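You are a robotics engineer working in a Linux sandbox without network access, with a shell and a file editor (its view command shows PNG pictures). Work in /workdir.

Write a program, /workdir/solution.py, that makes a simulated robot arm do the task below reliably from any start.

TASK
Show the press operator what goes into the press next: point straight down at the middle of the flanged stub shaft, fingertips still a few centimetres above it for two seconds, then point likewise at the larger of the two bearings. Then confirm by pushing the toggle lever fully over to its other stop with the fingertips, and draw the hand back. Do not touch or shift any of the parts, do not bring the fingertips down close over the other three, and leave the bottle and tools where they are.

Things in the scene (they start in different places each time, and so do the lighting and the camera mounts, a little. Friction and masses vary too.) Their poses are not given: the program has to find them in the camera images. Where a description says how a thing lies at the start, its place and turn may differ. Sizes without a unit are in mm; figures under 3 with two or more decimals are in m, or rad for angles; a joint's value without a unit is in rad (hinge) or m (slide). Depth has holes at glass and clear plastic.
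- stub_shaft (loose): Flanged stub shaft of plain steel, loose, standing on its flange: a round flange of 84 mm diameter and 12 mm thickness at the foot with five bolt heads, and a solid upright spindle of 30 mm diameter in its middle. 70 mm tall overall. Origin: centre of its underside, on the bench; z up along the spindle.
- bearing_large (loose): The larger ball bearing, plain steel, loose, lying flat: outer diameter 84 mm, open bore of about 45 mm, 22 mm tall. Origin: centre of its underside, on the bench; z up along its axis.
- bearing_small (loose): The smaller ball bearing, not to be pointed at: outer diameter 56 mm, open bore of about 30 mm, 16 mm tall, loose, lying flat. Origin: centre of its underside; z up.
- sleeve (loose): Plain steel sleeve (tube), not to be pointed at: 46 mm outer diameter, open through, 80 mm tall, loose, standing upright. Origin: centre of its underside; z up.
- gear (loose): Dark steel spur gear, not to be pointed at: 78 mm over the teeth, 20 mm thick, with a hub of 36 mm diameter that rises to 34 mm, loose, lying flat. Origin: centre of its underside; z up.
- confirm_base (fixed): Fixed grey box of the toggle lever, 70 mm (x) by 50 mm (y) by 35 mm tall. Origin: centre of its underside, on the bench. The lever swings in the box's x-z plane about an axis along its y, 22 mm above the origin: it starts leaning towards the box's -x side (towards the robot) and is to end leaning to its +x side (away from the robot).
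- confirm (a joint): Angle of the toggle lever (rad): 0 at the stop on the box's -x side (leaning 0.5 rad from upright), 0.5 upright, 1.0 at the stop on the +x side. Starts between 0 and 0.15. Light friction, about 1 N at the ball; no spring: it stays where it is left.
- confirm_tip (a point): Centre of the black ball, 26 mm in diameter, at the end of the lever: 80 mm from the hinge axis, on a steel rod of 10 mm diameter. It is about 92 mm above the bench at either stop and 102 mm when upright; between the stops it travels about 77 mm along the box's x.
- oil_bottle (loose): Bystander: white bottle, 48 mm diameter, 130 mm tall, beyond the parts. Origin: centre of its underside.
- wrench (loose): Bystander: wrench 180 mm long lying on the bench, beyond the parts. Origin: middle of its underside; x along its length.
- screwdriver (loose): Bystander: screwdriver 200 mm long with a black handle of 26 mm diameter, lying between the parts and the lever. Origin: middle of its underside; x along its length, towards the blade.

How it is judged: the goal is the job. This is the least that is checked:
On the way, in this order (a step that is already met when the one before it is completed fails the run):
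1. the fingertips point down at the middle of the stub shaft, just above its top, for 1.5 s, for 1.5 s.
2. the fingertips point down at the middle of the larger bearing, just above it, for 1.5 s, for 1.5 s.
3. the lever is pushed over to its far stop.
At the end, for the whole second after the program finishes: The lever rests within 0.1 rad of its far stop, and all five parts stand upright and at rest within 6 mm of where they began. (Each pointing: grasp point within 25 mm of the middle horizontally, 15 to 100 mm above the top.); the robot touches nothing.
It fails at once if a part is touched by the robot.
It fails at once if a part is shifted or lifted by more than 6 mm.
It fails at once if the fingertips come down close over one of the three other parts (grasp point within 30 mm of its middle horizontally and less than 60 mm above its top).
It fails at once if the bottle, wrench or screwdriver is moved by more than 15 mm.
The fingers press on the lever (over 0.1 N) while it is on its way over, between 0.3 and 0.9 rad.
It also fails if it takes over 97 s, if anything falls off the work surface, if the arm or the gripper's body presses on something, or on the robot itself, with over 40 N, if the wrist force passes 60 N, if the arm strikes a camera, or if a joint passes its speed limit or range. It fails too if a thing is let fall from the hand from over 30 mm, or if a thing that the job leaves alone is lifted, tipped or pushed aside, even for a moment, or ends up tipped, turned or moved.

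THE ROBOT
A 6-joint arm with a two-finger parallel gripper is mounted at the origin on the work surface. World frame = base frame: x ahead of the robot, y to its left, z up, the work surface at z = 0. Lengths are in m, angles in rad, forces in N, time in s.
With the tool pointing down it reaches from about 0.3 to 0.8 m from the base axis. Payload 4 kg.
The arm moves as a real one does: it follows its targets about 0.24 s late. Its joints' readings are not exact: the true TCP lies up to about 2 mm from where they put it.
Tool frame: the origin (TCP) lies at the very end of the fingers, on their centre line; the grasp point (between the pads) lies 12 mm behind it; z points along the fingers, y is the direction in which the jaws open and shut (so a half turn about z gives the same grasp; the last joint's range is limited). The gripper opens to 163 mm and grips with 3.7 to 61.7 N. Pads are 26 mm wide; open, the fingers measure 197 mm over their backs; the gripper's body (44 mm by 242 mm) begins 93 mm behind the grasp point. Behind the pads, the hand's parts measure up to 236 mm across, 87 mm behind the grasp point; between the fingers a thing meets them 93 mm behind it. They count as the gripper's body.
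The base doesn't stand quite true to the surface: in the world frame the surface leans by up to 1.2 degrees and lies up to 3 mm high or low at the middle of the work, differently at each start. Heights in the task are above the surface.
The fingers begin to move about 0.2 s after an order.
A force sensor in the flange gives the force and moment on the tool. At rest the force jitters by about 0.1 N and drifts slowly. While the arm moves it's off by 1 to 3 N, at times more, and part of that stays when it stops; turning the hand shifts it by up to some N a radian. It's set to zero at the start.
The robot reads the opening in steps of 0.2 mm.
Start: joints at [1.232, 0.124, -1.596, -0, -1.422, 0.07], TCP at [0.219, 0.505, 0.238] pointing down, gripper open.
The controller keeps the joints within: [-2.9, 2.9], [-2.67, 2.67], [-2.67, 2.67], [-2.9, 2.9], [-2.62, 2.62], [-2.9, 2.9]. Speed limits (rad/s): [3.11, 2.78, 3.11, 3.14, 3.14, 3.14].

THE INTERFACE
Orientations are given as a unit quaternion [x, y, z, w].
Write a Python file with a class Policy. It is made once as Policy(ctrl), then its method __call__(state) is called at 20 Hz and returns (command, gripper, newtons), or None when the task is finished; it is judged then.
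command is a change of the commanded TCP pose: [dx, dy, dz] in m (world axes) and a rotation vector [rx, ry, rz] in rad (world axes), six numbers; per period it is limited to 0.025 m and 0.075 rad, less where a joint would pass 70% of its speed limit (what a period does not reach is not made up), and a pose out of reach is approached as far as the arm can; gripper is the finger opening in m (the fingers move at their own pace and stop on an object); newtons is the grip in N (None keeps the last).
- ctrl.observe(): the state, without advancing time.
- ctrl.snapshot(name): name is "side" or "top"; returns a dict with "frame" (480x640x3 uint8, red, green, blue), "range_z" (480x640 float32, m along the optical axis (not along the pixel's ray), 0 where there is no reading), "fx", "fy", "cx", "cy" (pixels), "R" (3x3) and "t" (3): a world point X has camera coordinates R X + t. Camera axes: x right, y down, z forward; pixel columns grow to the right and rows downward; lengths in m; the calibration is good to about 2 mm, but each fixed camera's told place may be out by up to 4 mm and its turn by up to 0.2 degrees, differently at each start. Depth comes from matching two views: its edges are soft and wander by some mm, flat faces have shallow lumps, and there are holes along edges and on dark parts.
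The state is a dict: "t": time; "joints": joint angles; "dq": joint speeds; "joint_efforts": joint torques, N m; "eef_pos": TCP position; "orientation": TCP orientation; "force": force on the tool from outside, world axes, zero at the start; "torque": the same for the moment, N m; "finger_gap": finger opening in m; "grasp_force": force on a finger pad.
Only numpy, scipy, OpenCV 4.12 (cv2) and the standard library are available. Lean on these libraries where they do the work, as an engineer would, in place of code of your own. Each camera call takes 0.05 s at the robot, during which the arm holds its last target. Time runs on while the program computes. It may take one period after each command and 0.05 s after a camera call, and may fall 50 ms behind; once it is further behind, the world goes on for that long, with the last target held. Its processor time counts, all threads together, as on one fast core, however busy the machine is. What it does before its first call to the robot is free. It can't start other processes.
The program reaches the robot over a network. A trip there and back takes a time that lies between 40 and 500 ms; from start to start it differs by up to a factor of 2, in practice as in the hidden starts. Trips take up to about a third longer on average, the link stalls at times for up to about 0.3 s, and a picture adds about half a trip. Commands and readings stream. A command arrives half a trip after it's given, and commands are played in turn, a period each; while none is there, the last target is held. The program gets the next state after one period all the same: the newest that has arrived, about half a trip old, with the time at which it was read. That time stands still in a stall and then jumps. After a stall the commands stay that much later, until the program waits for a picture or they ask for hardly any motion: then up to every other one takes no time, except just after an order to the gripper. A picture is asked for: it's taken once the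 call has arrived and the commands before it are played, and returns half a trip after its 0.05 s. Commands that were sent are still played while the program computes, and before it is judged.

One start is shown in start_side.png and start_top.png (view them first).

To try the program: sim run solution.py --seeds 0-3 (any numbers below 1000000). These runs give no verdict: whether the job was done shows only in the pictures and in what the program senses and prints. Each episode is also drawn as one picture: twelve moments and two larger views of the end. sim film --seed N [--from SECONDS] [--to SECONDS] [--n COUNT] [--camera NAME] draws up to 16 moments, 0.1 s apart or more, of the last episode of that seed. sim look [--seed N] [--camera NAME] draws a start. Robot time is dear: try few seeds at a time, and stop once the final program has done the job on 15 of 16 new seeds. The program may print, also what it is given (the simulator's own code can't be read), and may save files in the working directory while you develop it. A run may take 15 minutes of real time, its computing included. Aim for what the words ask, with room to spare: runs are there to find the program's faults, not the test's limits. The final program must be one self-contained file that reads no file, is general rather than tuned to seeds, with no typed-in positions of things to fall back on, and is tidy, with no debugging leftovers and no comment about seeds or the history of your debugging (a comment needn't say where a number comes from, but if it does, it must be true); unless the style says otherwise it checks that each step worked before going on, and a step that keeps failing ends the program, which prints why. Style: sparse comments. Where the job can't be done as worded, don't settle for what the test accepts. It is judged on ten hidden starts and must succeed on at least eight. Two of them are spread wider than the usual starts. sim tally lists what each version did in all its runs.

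View /workdir/start_side.png

View /workdir/start_top.png

```bash
cd /workdir; ls -la; sim --help; sim run --help; sim look --help; sim film --help; nproc; python3 -c "import matplotlib; print(matplotlib.__version__)"
```

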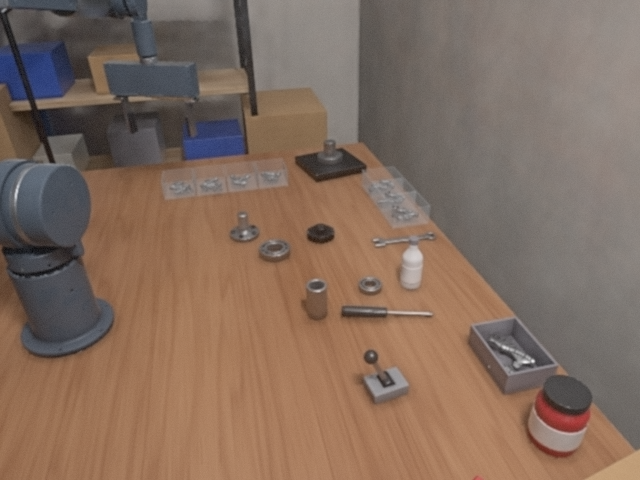

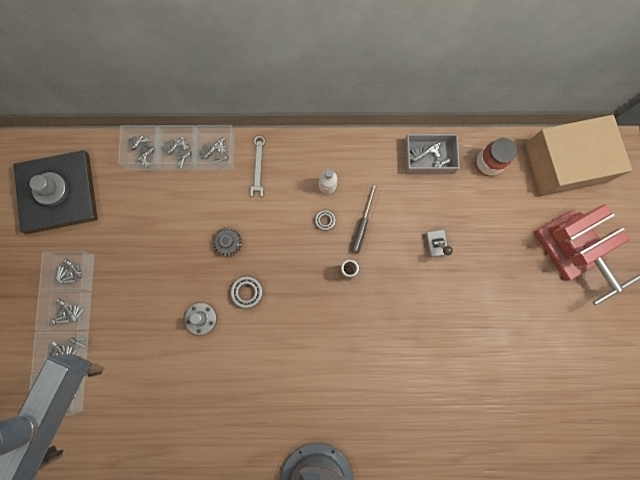

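```text
total 776
drwxr-xr-x  3 agent agent   4096 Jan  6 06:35 .
drwxr-xr-x 23 root  root    4096 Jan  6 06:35 ..
drwxr-xr-x  2 agent agent   4096 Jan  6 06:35 pics
-rw-r--r--  1 agent agent 390618 Jan  1  1970 start_side.png
-rw-r--r--  1 agent agent 386559 Jan  1  1970 start_top.png
usage: sim [-h] {run,look,film,tally} ...

positional arguments:
  {run,look,film,tally}

options:
  -h, --help            show this help message and exit
usage: sim run [-h] [--seeds SEEDS] [--film] program

positional arguments:
  program

options:
  -h, --help     show this help message and exit
  --seeds SEEDS
  --film
usage: sim look [-h] [--seed SEED] [--camera CAMERA]

options:
  -h, --help       show this help message and exit
  --seed SEED
  --camera CAMERA
usage: sim film [-h] [--seed SEED] [--from START] [--to STOP] [--n N]
                [--camera CAMERA]

options:
  -h, --help       show this help message and exit
  --seed SEED
  --from START
  --to STOP
  --n N
  --camera CAMERA
4
Traceback (most recent call last):
  File "<string>", line 1, in <module>
    import matplotlib; print(matplotlib.__version__)
    ^^^^^^^^^^^^^^^^^
ModuleNotFoundError: No module named 'matplotlib'
```

```bash
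cd /workdir; mkdir -p data; cat > capture.py <<'E'
import numpy as np, time, os
class Policy:
    def __init__(self, ctrl):
        s=ctrl.observe()
        print({k:np.round(v,4) for k,v in s.items()})
        d={}
        for i in range(3):
            for n in ("top","side"):
                p=ctrl.snapshot(n)
                for k,v in p.items(): d[f"{n}{i}_{k}"]=v
                print(n, ctrl.observe()["t"])
        np.savez_compressed(f"data/cap_{time.time_ns()}.npz",**d)
    def __call__(self,s):
        return None
E
sim run capture.py --seeds 0-5; ls -la data pics; python3 -c "import cv2,scipy,numpy;print(cv2.__version__,scipy.__version__,numpy.__version__)"
```

```text
seed 0: ran (3.2 s, 0.53 s of it while the program computed)
  peaks (forces smoothed over 0.04 s; joint_speed as a share of its limit): {'wrist_N': 0.03, 'joint_speed': 0.0}
  printed:
    {'t': np.float64(0.0), 'joints': array([ 1.2323,  0.1243, -1.597 ,  0.    , -1.4218,  0.0703]), 'dq': array([ 0.0019, -0.0011, -0.0033, -0.0015, -0.0038,  0.0001]), 'joint_efforts': array([-4.08000e-02, -3.77973e+01,  2.34411e+01, -8.66800e-01,
           -3.40000e-02,  6.20000e-03]), 'eef_pos': array([0.2184, 0.5042, 0.2377]), 'orientation': array([ 8.359e-01,  5.489e-01, -6.000e-04,  5.000e-04]), 'force': array([0., 0., 0.]), 'torque': array([-0.    , -0.0005,  0.0003]), 'grasp_force': np.float64(0.0), 'finger_gap': np.float64(0.1633)}
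    top 0.1667
    side 0.3833
    top 0.6333
    side 0.8583
    top 1.0917
    side 1.325
seed 1: ran (3.37 s, 0.49 s of it while the program computed)
  peaks (forces smoothed over 0.04 s; joint_speed as a share of its limit): {'wrist_N': 0.03, 'joint_speed': 0.0}
  printed:
    {'t': np.float64(0.0), 'joints': array([ 1.2323,  0.1243, -1.597 ,  0.    , -1.4218,  0.0703]), 'dq': array([-0.0007,  0.0008, -0.003 ,  0.    ,  0.0039,  0.0033]), 'joint_efforts': array([-4.83800e-01, -3.70346e+01,  2.35459e+01, -8.94700e-01,
            2.60000e-02,  1.43000e-02]), 'eef_pos': array([0.2184, 0.5042, 0.2377]), 'orientation': array([ 8.359e-01,  5.489e-01, -6.000e-04,  5.000e-04]), 'force': array([0., 0., 0.]), 'torque': array([0.0053, 0.0035, 0.002 ]), 'grasp_force': np.float64(0.0), 'finger_gap': np.float64(0.1633)}
    top 0.1833
    side 0.4083
    top 0.6417
    side 0.9667
    top 1.2333
    side 1.4667
seed 2: ran (3.62 s, 0.43 s of it while the program computed)
  peaks (forces smoothed over 0.04 s; joint_speed as a share of its limit): {'wrist_N': 0.01, 'joint_speed': 0.0}
  printed:
    {'t': np.float64(0.0), 'joints': array([ 1.2323,  0.1244, -1.597 ,  0.    , -1.4218,  0.0703]), 'dq': array([-0.0011, -0.0015,  0.0024,  0.0013,  0.0021, -0.0028]), 'joint_efforts': array([ 7.15000e-02, -2.93130e+01,  2.34171e+01, -8.59600e-01,
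           -4.25000e-02, -1.11000e-02]), 'eef_pos': array([0.2184, 0.5042, 0.2377]), 'orientation': array([ 8.359e-01,  5.489e-01, -7.000e-04,  5.000e-04]), 'force': array([0., 0., 0.]), 'torque': array([-0.0001,  0.0008,  0.0006]), 'grasp_force': np.float64(0.0), 'finger_gap': np.float64(0.1633)}
    top 0.2667
    side 0.5583
    top 0.85
    side 1.1917
    top 1.4917
    side 1.8
seed 3: ran (3.35 s, 0.48 s of it while the program computed)
  peaks (forces smoothed over 0.04 s; joint_speed as a share of its limit): {'wrist_N': 0.03, 'joint_speed': 0.0}
  printed:
    {'t': np.float64(0.0), 'joints': array([ 1.2323,  0.1244, -1.596 ,  0.    , -1.4218,  0.0703]), 'dq': array([-0.0019,  0.0019,  0.0004,  0.0023, -0.001 , -0.0018]), 'joint_efforts': array([ 5.62600e-01, -2.92615e+01,  3.01708e+01, -7.97300e-01,
           -2.87000e-02, -2.20000e-03]), 'eef_pos': array([0.2186, 0.5046, 0.2382]), 'orientation': array([ 8.359e-01,  5.489e-01, -2.000e-04,  2.000e-04]), 'force': array([0., 0., 0.]), 'torque': array([-0.0041,  0.0006,  0.0032]), 'grasp_force': np.float64(0.0), 'finger_gap': np.float64(0.1633)}
    top 0.1917
    side 0.425
    top 0.725
    side 0.9917
    top 1.2417
    side 1.5
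seed 4: ran (3.77 s, 0.36 s of it while the program computed)
  peaks (forces smoothed over 0.04 s; joint_speed as a share of its limit): {'wrist_N': 0.03, 'joint_speed': 0.0}
  printed:
    {'t': np.float64(0.0), 'joints': array([ 1.2323e+00,  1.2430e-01, -1.5960e+00,  1.0000e-04, -1.4218e+00,
            7.0300e-02]), 'dq': array([-0.0004,  0.001 , -0.0007, -0.0018, -0.0024,  0.0008]), 'joint_efforts': array([-3.46100e-01, -2.85523e+01,  3.02984e+01, -8.78100e-01,
            1.00000e-03, -8.40000e-03]), 'eef_pos': array([0.2186, 0.5046, 0.2382]), 'orientation': array([ 8.359e-01,  5.489e-01, -2.000e-04,  2.000e-04]), 'force': array([0., 0., 0.]), 'torque': array([ 0.0007, -0.0014,  0.0064]), 'grasp_force': np.float64(0.0), 'finger_gap': np.float64(0.1633)}
    top 0.2583
    side 0.6667
    top 0.975
    side 1.275
    top 1.65
    side 2.025
seed 5: ran (3.6 s, 0.33 s of it while the program computed)
  peaks (forces smoothed over 0.04 s; joint_speed as a share of its limit): {'wrist_N': 0.04, 'joint_speed': 0.0}
  printed:
    {'t': np.float64(0.0), 'joints': array([ 1.2323,  0.1244, -1.596 ,  0.    , -1.4218,  0.0703]), 'dq': array([ 0.001 ,  0.0041, -0.0014, -0.0036,  0.0005,  0.0003]), 'joint_efforts': array([-5.76000e-02, -2.94266e+01,  3.01350e+01, -8.58400e-01,
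           -6.24000e-02,  7.20000e-03]), 'eef_pos': array([0.2186, 0.5046, 0.2382]), 'orientation': array([ 8.359e-01,  5.489e-01, -2.000e-04,  2.000e-04]), 'force': array([0., 0., 0.]), 'torque': array([-0.0062, -0.0022, -0.0005]), 'grasp_force': np.float64(0.0), 'finger_gap': np.float64(0.1633)}
    top 0.425
    side 0.6917
    top 0.9833
    side 1.2917
    top 1.5833
    side 1.8833
6 run
data:
total 50720
drwxr-xr-x 2 agent agent    4096 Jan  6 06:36 .
drwxr-xr-x 4 agent agent    4096 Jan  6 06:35 ..
-rw-r--r-- 1 agent agent 8631951 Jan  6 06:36 cap_1799217364300289755.npz
-rw-r--r-- 1 agent agent 8674173 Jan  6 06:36 cap_1799217364386098641.npz
-rw-r--r-- 1 agent agent 8677582 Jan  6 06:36 cap_1799217364425317127.npz
-rw-r--r-- 1 agent agent 8662072 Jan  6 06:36 cap_1799217364532416417.npz
-rw-r--r-- 1 agent agent 8716303 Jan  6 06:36 cap_1799217374478844320.npz
-rw-r--r-- 1 agent agent 8556259 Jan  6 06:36 cap_1799217374512983609.npz

pics:
total 8
drwxr-xr-x 2 agent agent 4096 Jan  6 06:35 .
drwxr-xr-x 4 agent agent 4096 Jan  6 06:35 ..
4.12.0 1.16.1 2.3.5
```

```bash
cd /workdir; cat > v.py <<'E'
import numpy as np, cv2, glob
fs=sorted(glob.glob('data/cap_*.npz'))
def load(f,n,i):
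    d=np.load(f); return {k:d[f"{n}{i}_{k}"] for k in ("frame","range_z","fx","fy","cx","cy","R","t")}
def cloud(p):
    v,u=np.mgrid[:480,:640]; z=p['range_z']
    c=np.stack([(u-p['cx'])/p['fx']*z,(v-p['cy'])/p['fy']*z,z],-1)
    return (c-p['t'])@p['R']
if __name__=="__main__":
  for n in ("top","side"):
    ims=[]
    for f in fs:
        p=load(f,n,0); print(n,p['fx'],p['cx'],p['cy'],np.round(-p['R'].T@p['t'],3),np.round(p['R'][2],3))
        ims.append(p['frame'][...,::-1])
    cv2.imwrite(f'all_{n}.png',np.vstack([np.hstack(ims[:3]),np.hstack(ims[3:6])]))
  rows=[]
  for n in ("top","side"):
    p=load(fs[0],n,0);X=cloud(p)
    h=cv2.applyColorMap(np.clip((X[...,2]+.015)/.12*255,0,255).astype(np.uint8),cv2.COLORMAP_TURBO);h[p['range_z']==0]=0
    sl=(slice(150,370),slice(150,490)) if n=='top' else (slice(190,410),slice(160,500))
    rows.append(cv2.resize(np.hstack([p['frame'][...,::-1][sl],h[sl]]),None,fx=3,fy=3,interpolation=cv2.INTER_NEAREST))
  cv2.imwrite('d.png',np.vstack(rows))
E
python3 v.py
```

View /workdir/all_top.png

View /workdir/all_side.png

View /workdir/d.png

```text
top 470.9463746959669 311.2651934923146 238.88069042654433 [ 0.406 -0.004  1.262] [ 0.159  0.008 -0.987]
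top 470.9463746959669 311.2651934923146 238.88069042654433 [0.412 0.021 1.285] [ 0.151 -0.002 -0.989]
top 470.9463746959669 311.2651934923146 238.88069042654433 [0.388 0.013 1.28 ] [ 0.154  0.016 -0.988]
top 470.9463746959669 311.2651934923146 238.88069042654433 [0.396 0.02  1.284] [ 0.166 -0.01  -0.986]
top 470.9463746959669 311.2651934923146 238.88069042654433 [0.4   0.01  1.272] [ 0.154 -0.001 -0.988]
top 470.9463746959669 311.2651934923146 238.88069042654433 [0.407 0.011 1.291] [ 0.157  0.011 -0.987]
side 491.928149812726 324.9206275783094 247.13202880392808 [ 0.377 -0.957  0.656] [ 0.195  0.845 -0.499]
side 491.928149812726 324.9206275783094 247.13202880392808 [ 0.387 -0.934  0.682] [ 0.183  0.832 -0.523]
side 491.928149812726 324.9206275783094 247.13202880392808 [ 0.343 -0.931  0.651] [ 0.214  0.838 -0.502]
side 491.928149812726 324.9206275783094 247.13202880392808 [ 0.369 -0.942  0.685] [ 0.207  0.824 -0.527]
side 491.928149812726 324.9206275783094 247.13202880392808 [ 0.36  -0.949  0.665] [ 0.2    0.847 -0.492]
side 491.928149812726 324.9206275783094 247.13202880392808 [ 0.4   -0.959  0.701] [ 0.15   0.837 -0.526]
```

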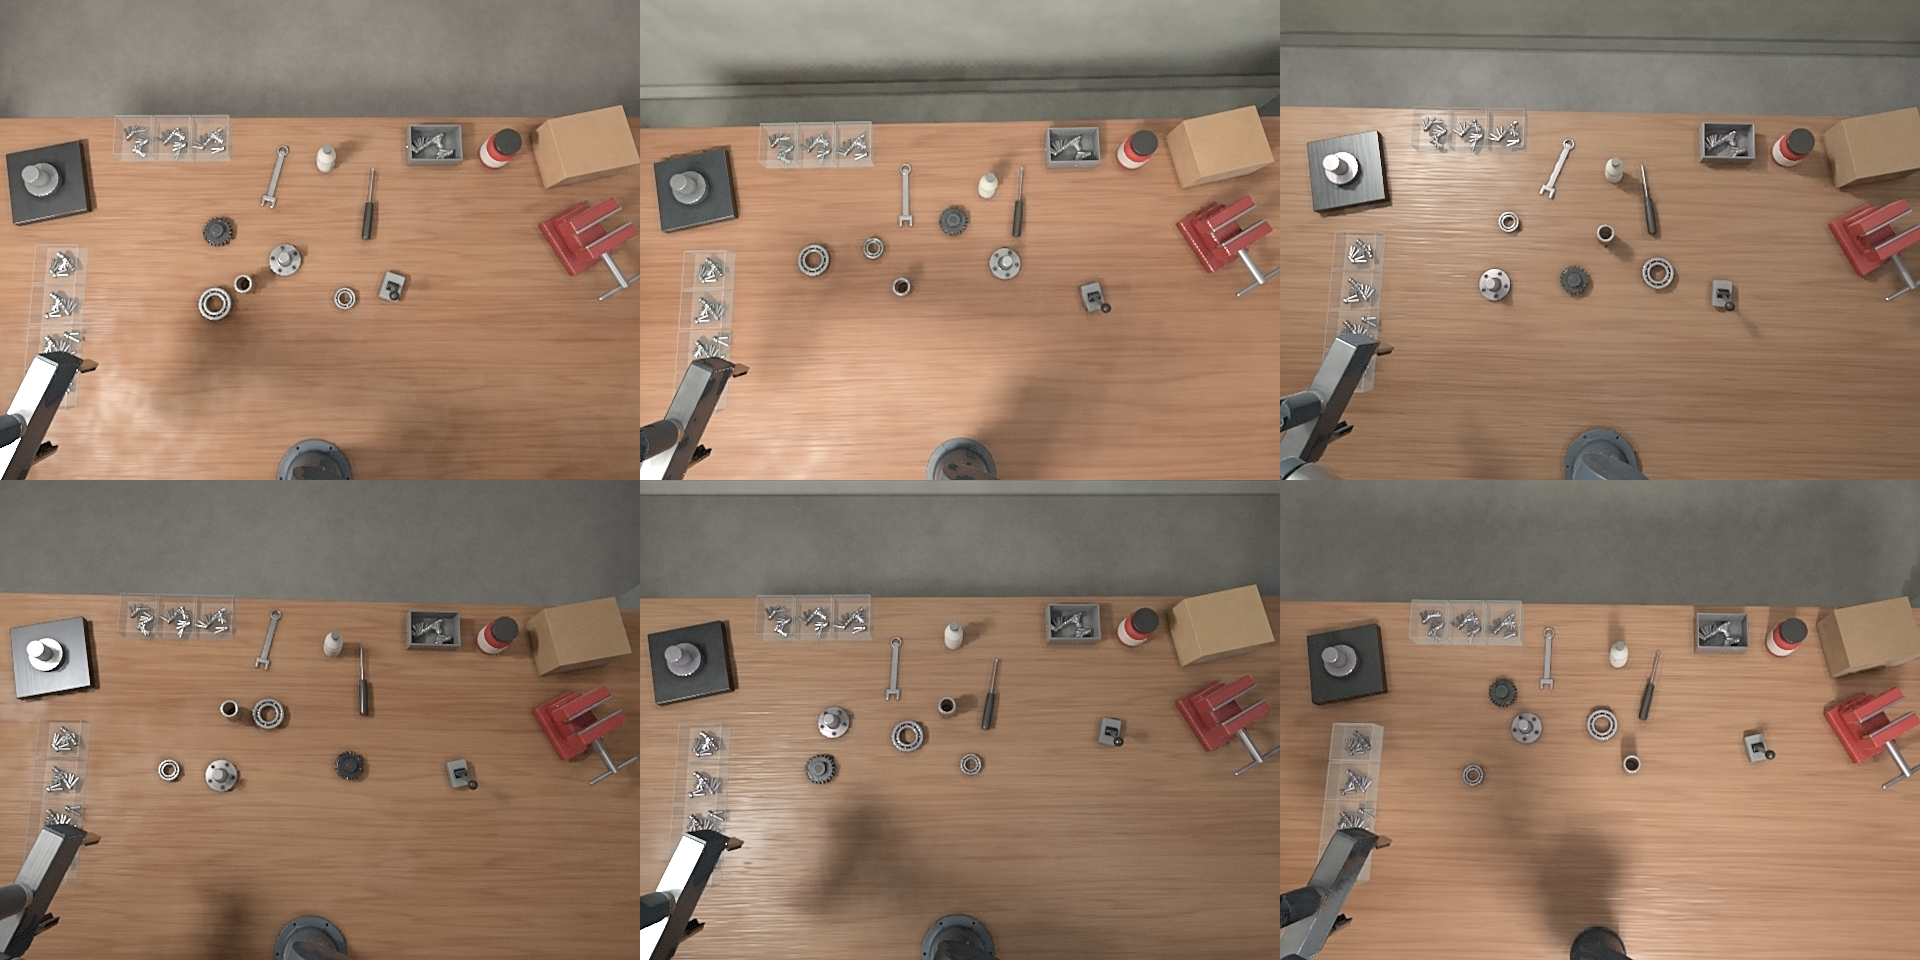

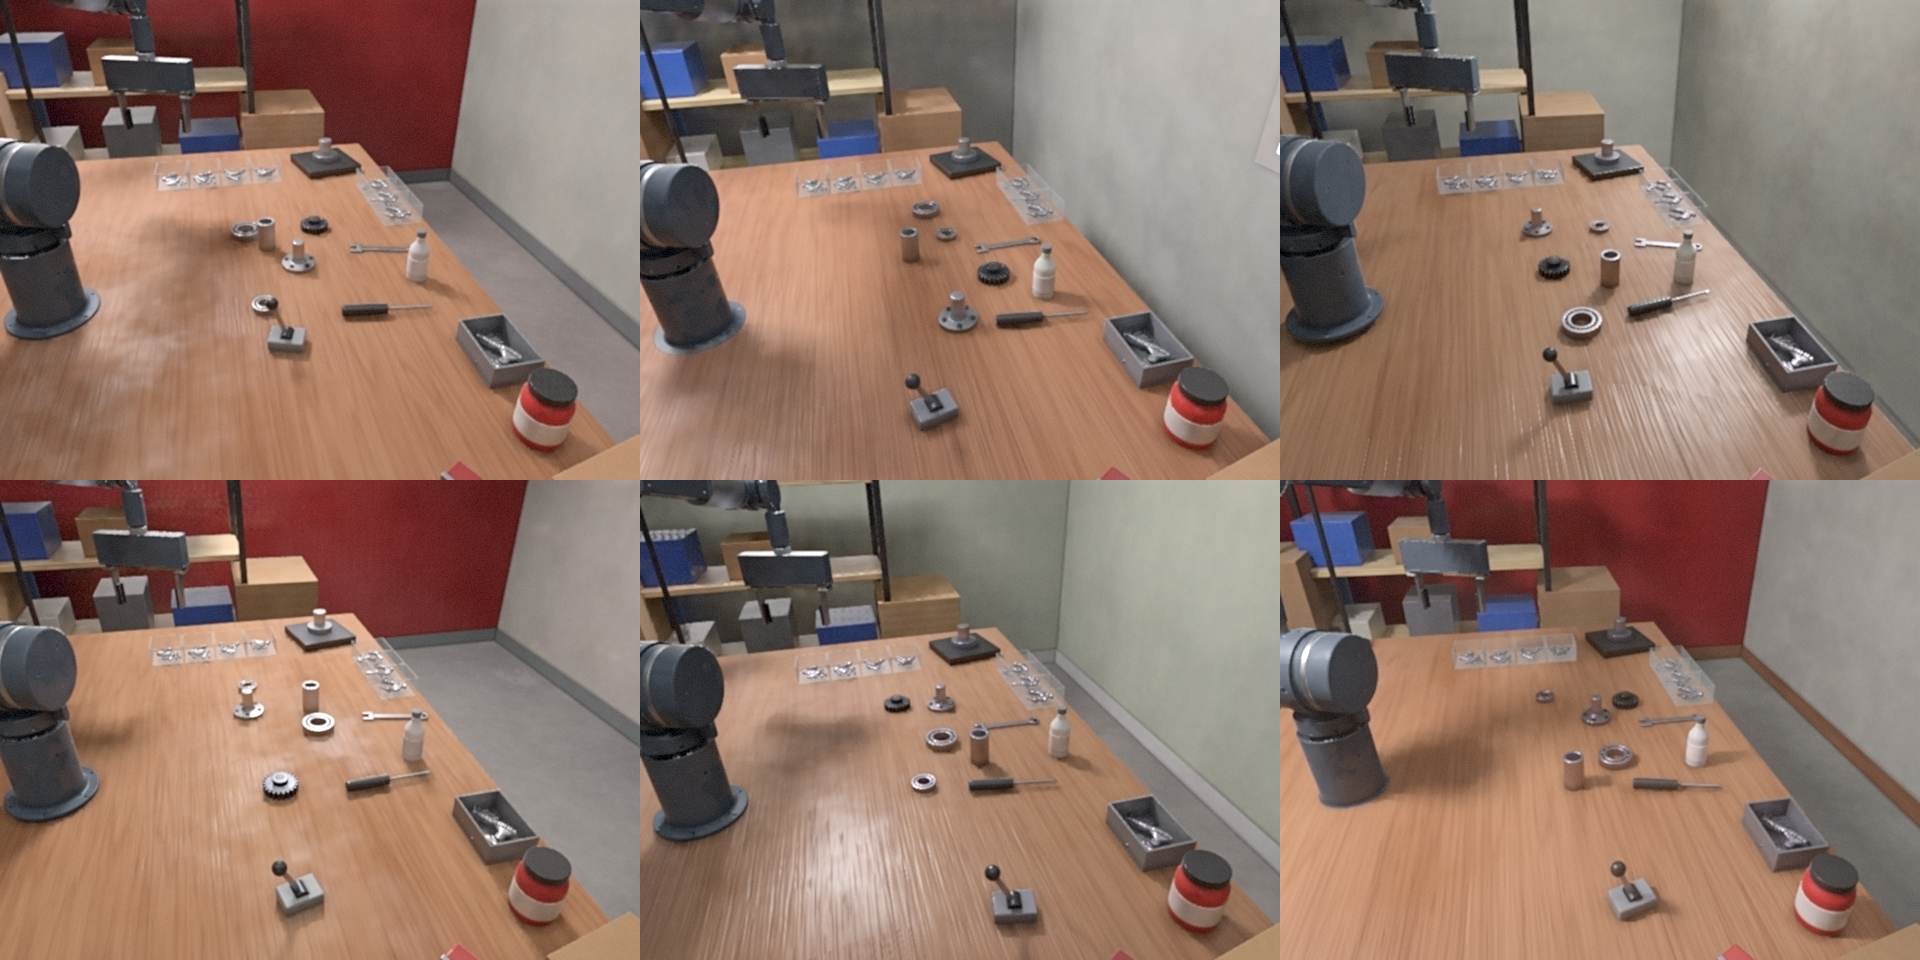

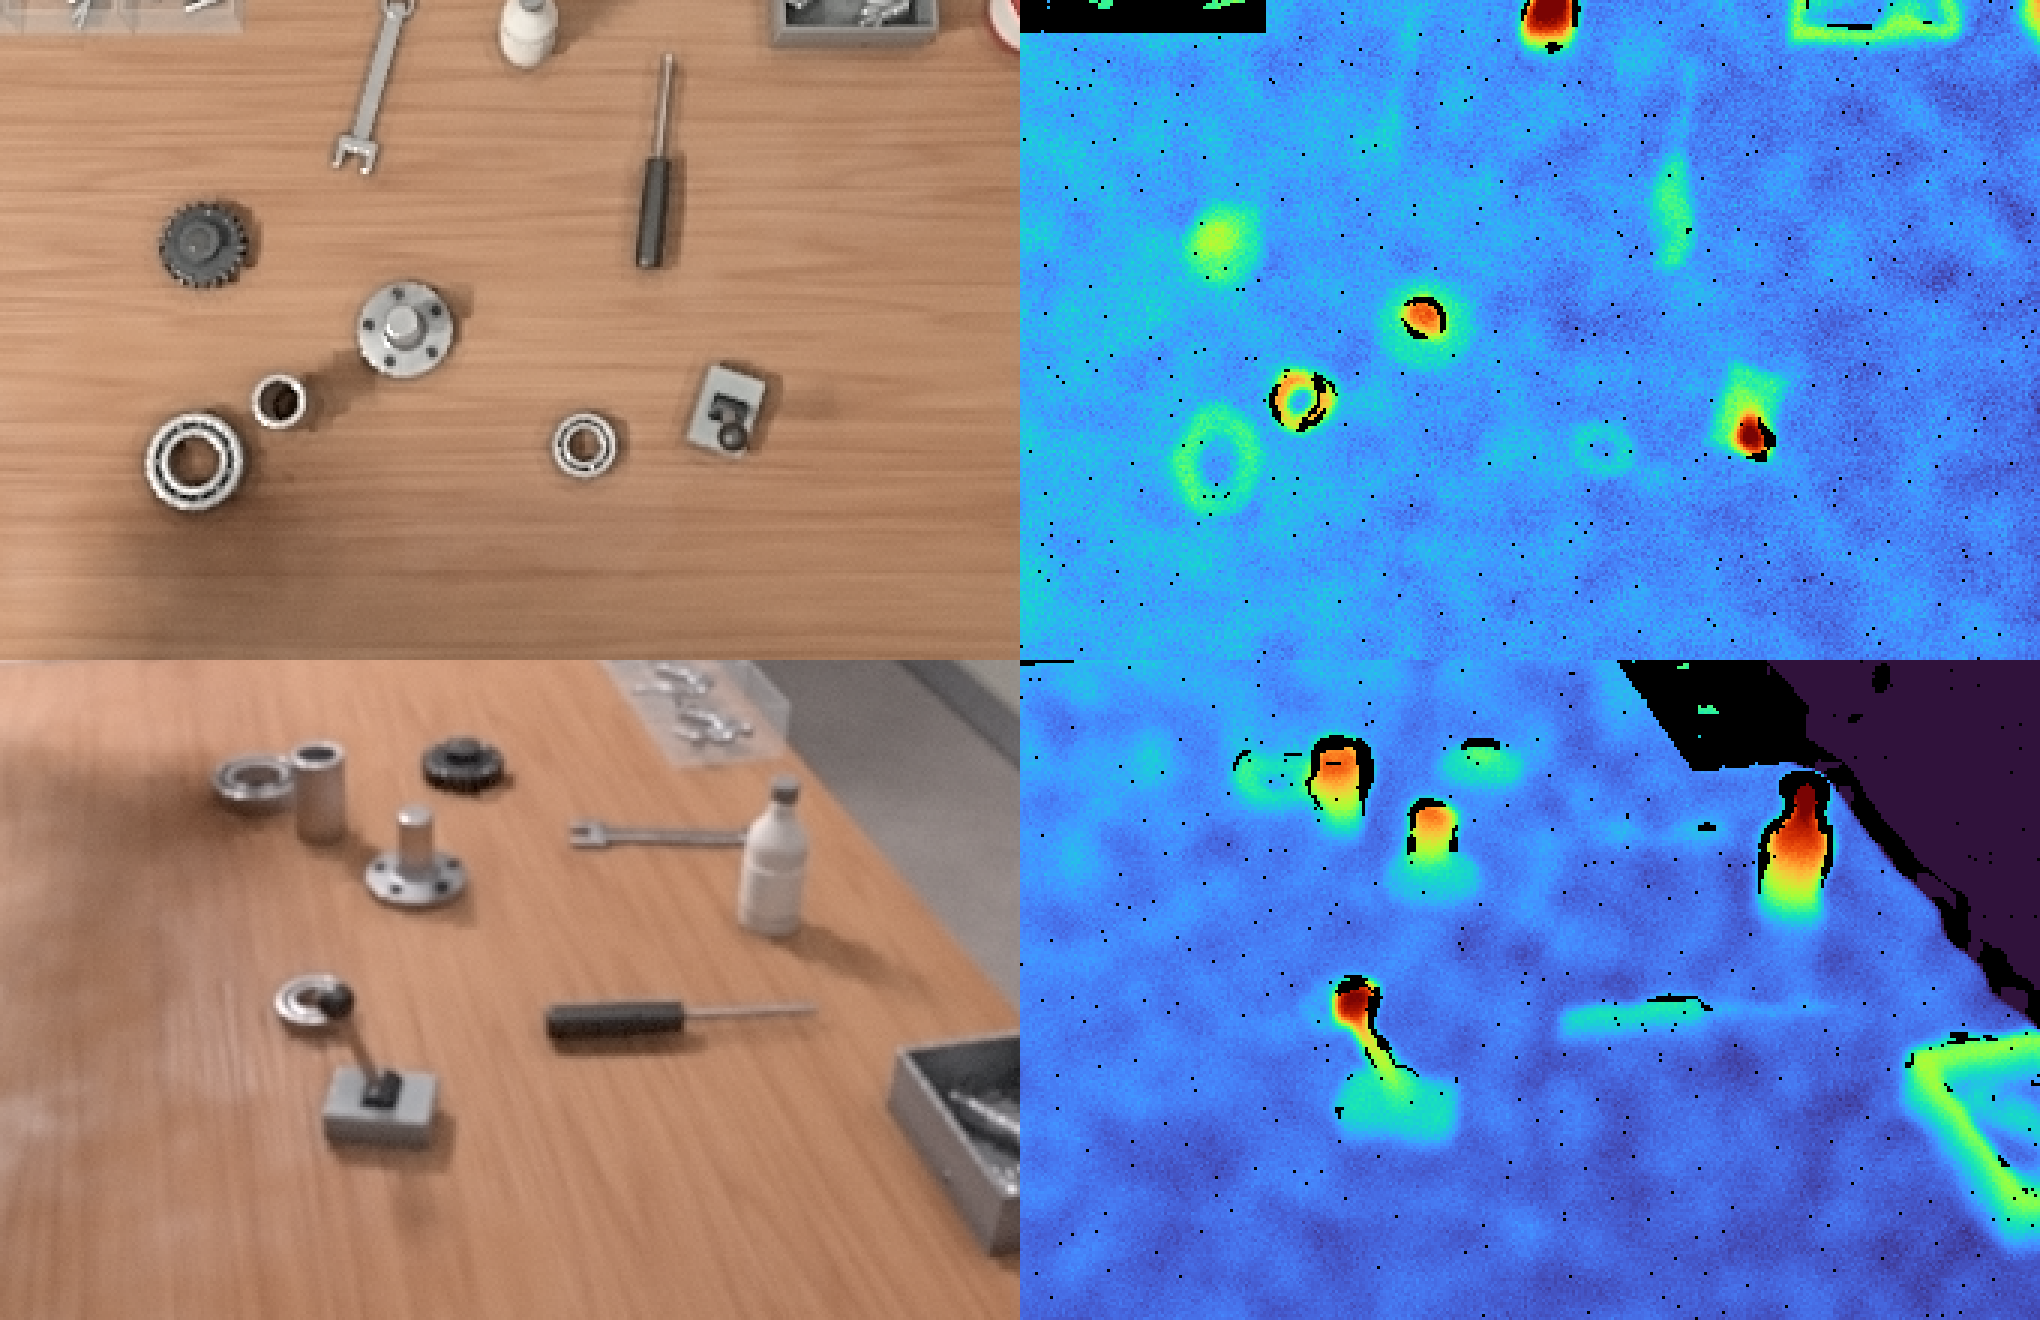

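```bash
cd /workdir; cat > v2.py <<'E'
from v import *
rows=[]
for f in fs:
    ps=[load(f,'top',i) for i in range(3)]
    sl=(slice(160,350),slice(140,500))
    z=np.stack([p['range_z'] for p in ps]);z[z==0]=np.nan
    print(np.nanstd((z[0]-z[1])[sl]), np.nanstd(cv2.blur(np.nan_to_num(z[0]-z[1]),(7,7))[sl]))
    p=dict(ps[0]);p['range_z']=np.nan_to_num(np.nanmean(z,0));X=cloud(p)
    h=cv2.applyColorMap(np.clip((X[...,2]+.015)/.12*255,0,255).astype(np.uint8),cv2.COLORMAP_TURBO);h[p['range_z']==0]=0
    im=np.mean([q['frame'] for q in ps],0)
    s=(im[...,0]-im[...,2])/(im[...,0]+im[...,2]+1)
    s=cv2.cvtColor(np.clip(s/.4*255,0,255).astype(np.uint8),cv2.COLOR_GRAY2BGR)
    rows.append(np.hstack([im[...,::-1].astype(np.uint8)[sl],s[sl],h[sl]]))
cv2.imwrite('d.png',cv2.resize(np.vstack(rows),None,fx=1.8,fy=1.8))
E
python3 v2.py 2>/dev/null
```

View /workdir/d.png

```text
0.0041597374 0.0018823114
0.004301976 0.001957503
0.00433646 0.002035701
0.004333013 0.0019575984
0.004180388 0.0018349317
0.0043778936 0.00203784
```

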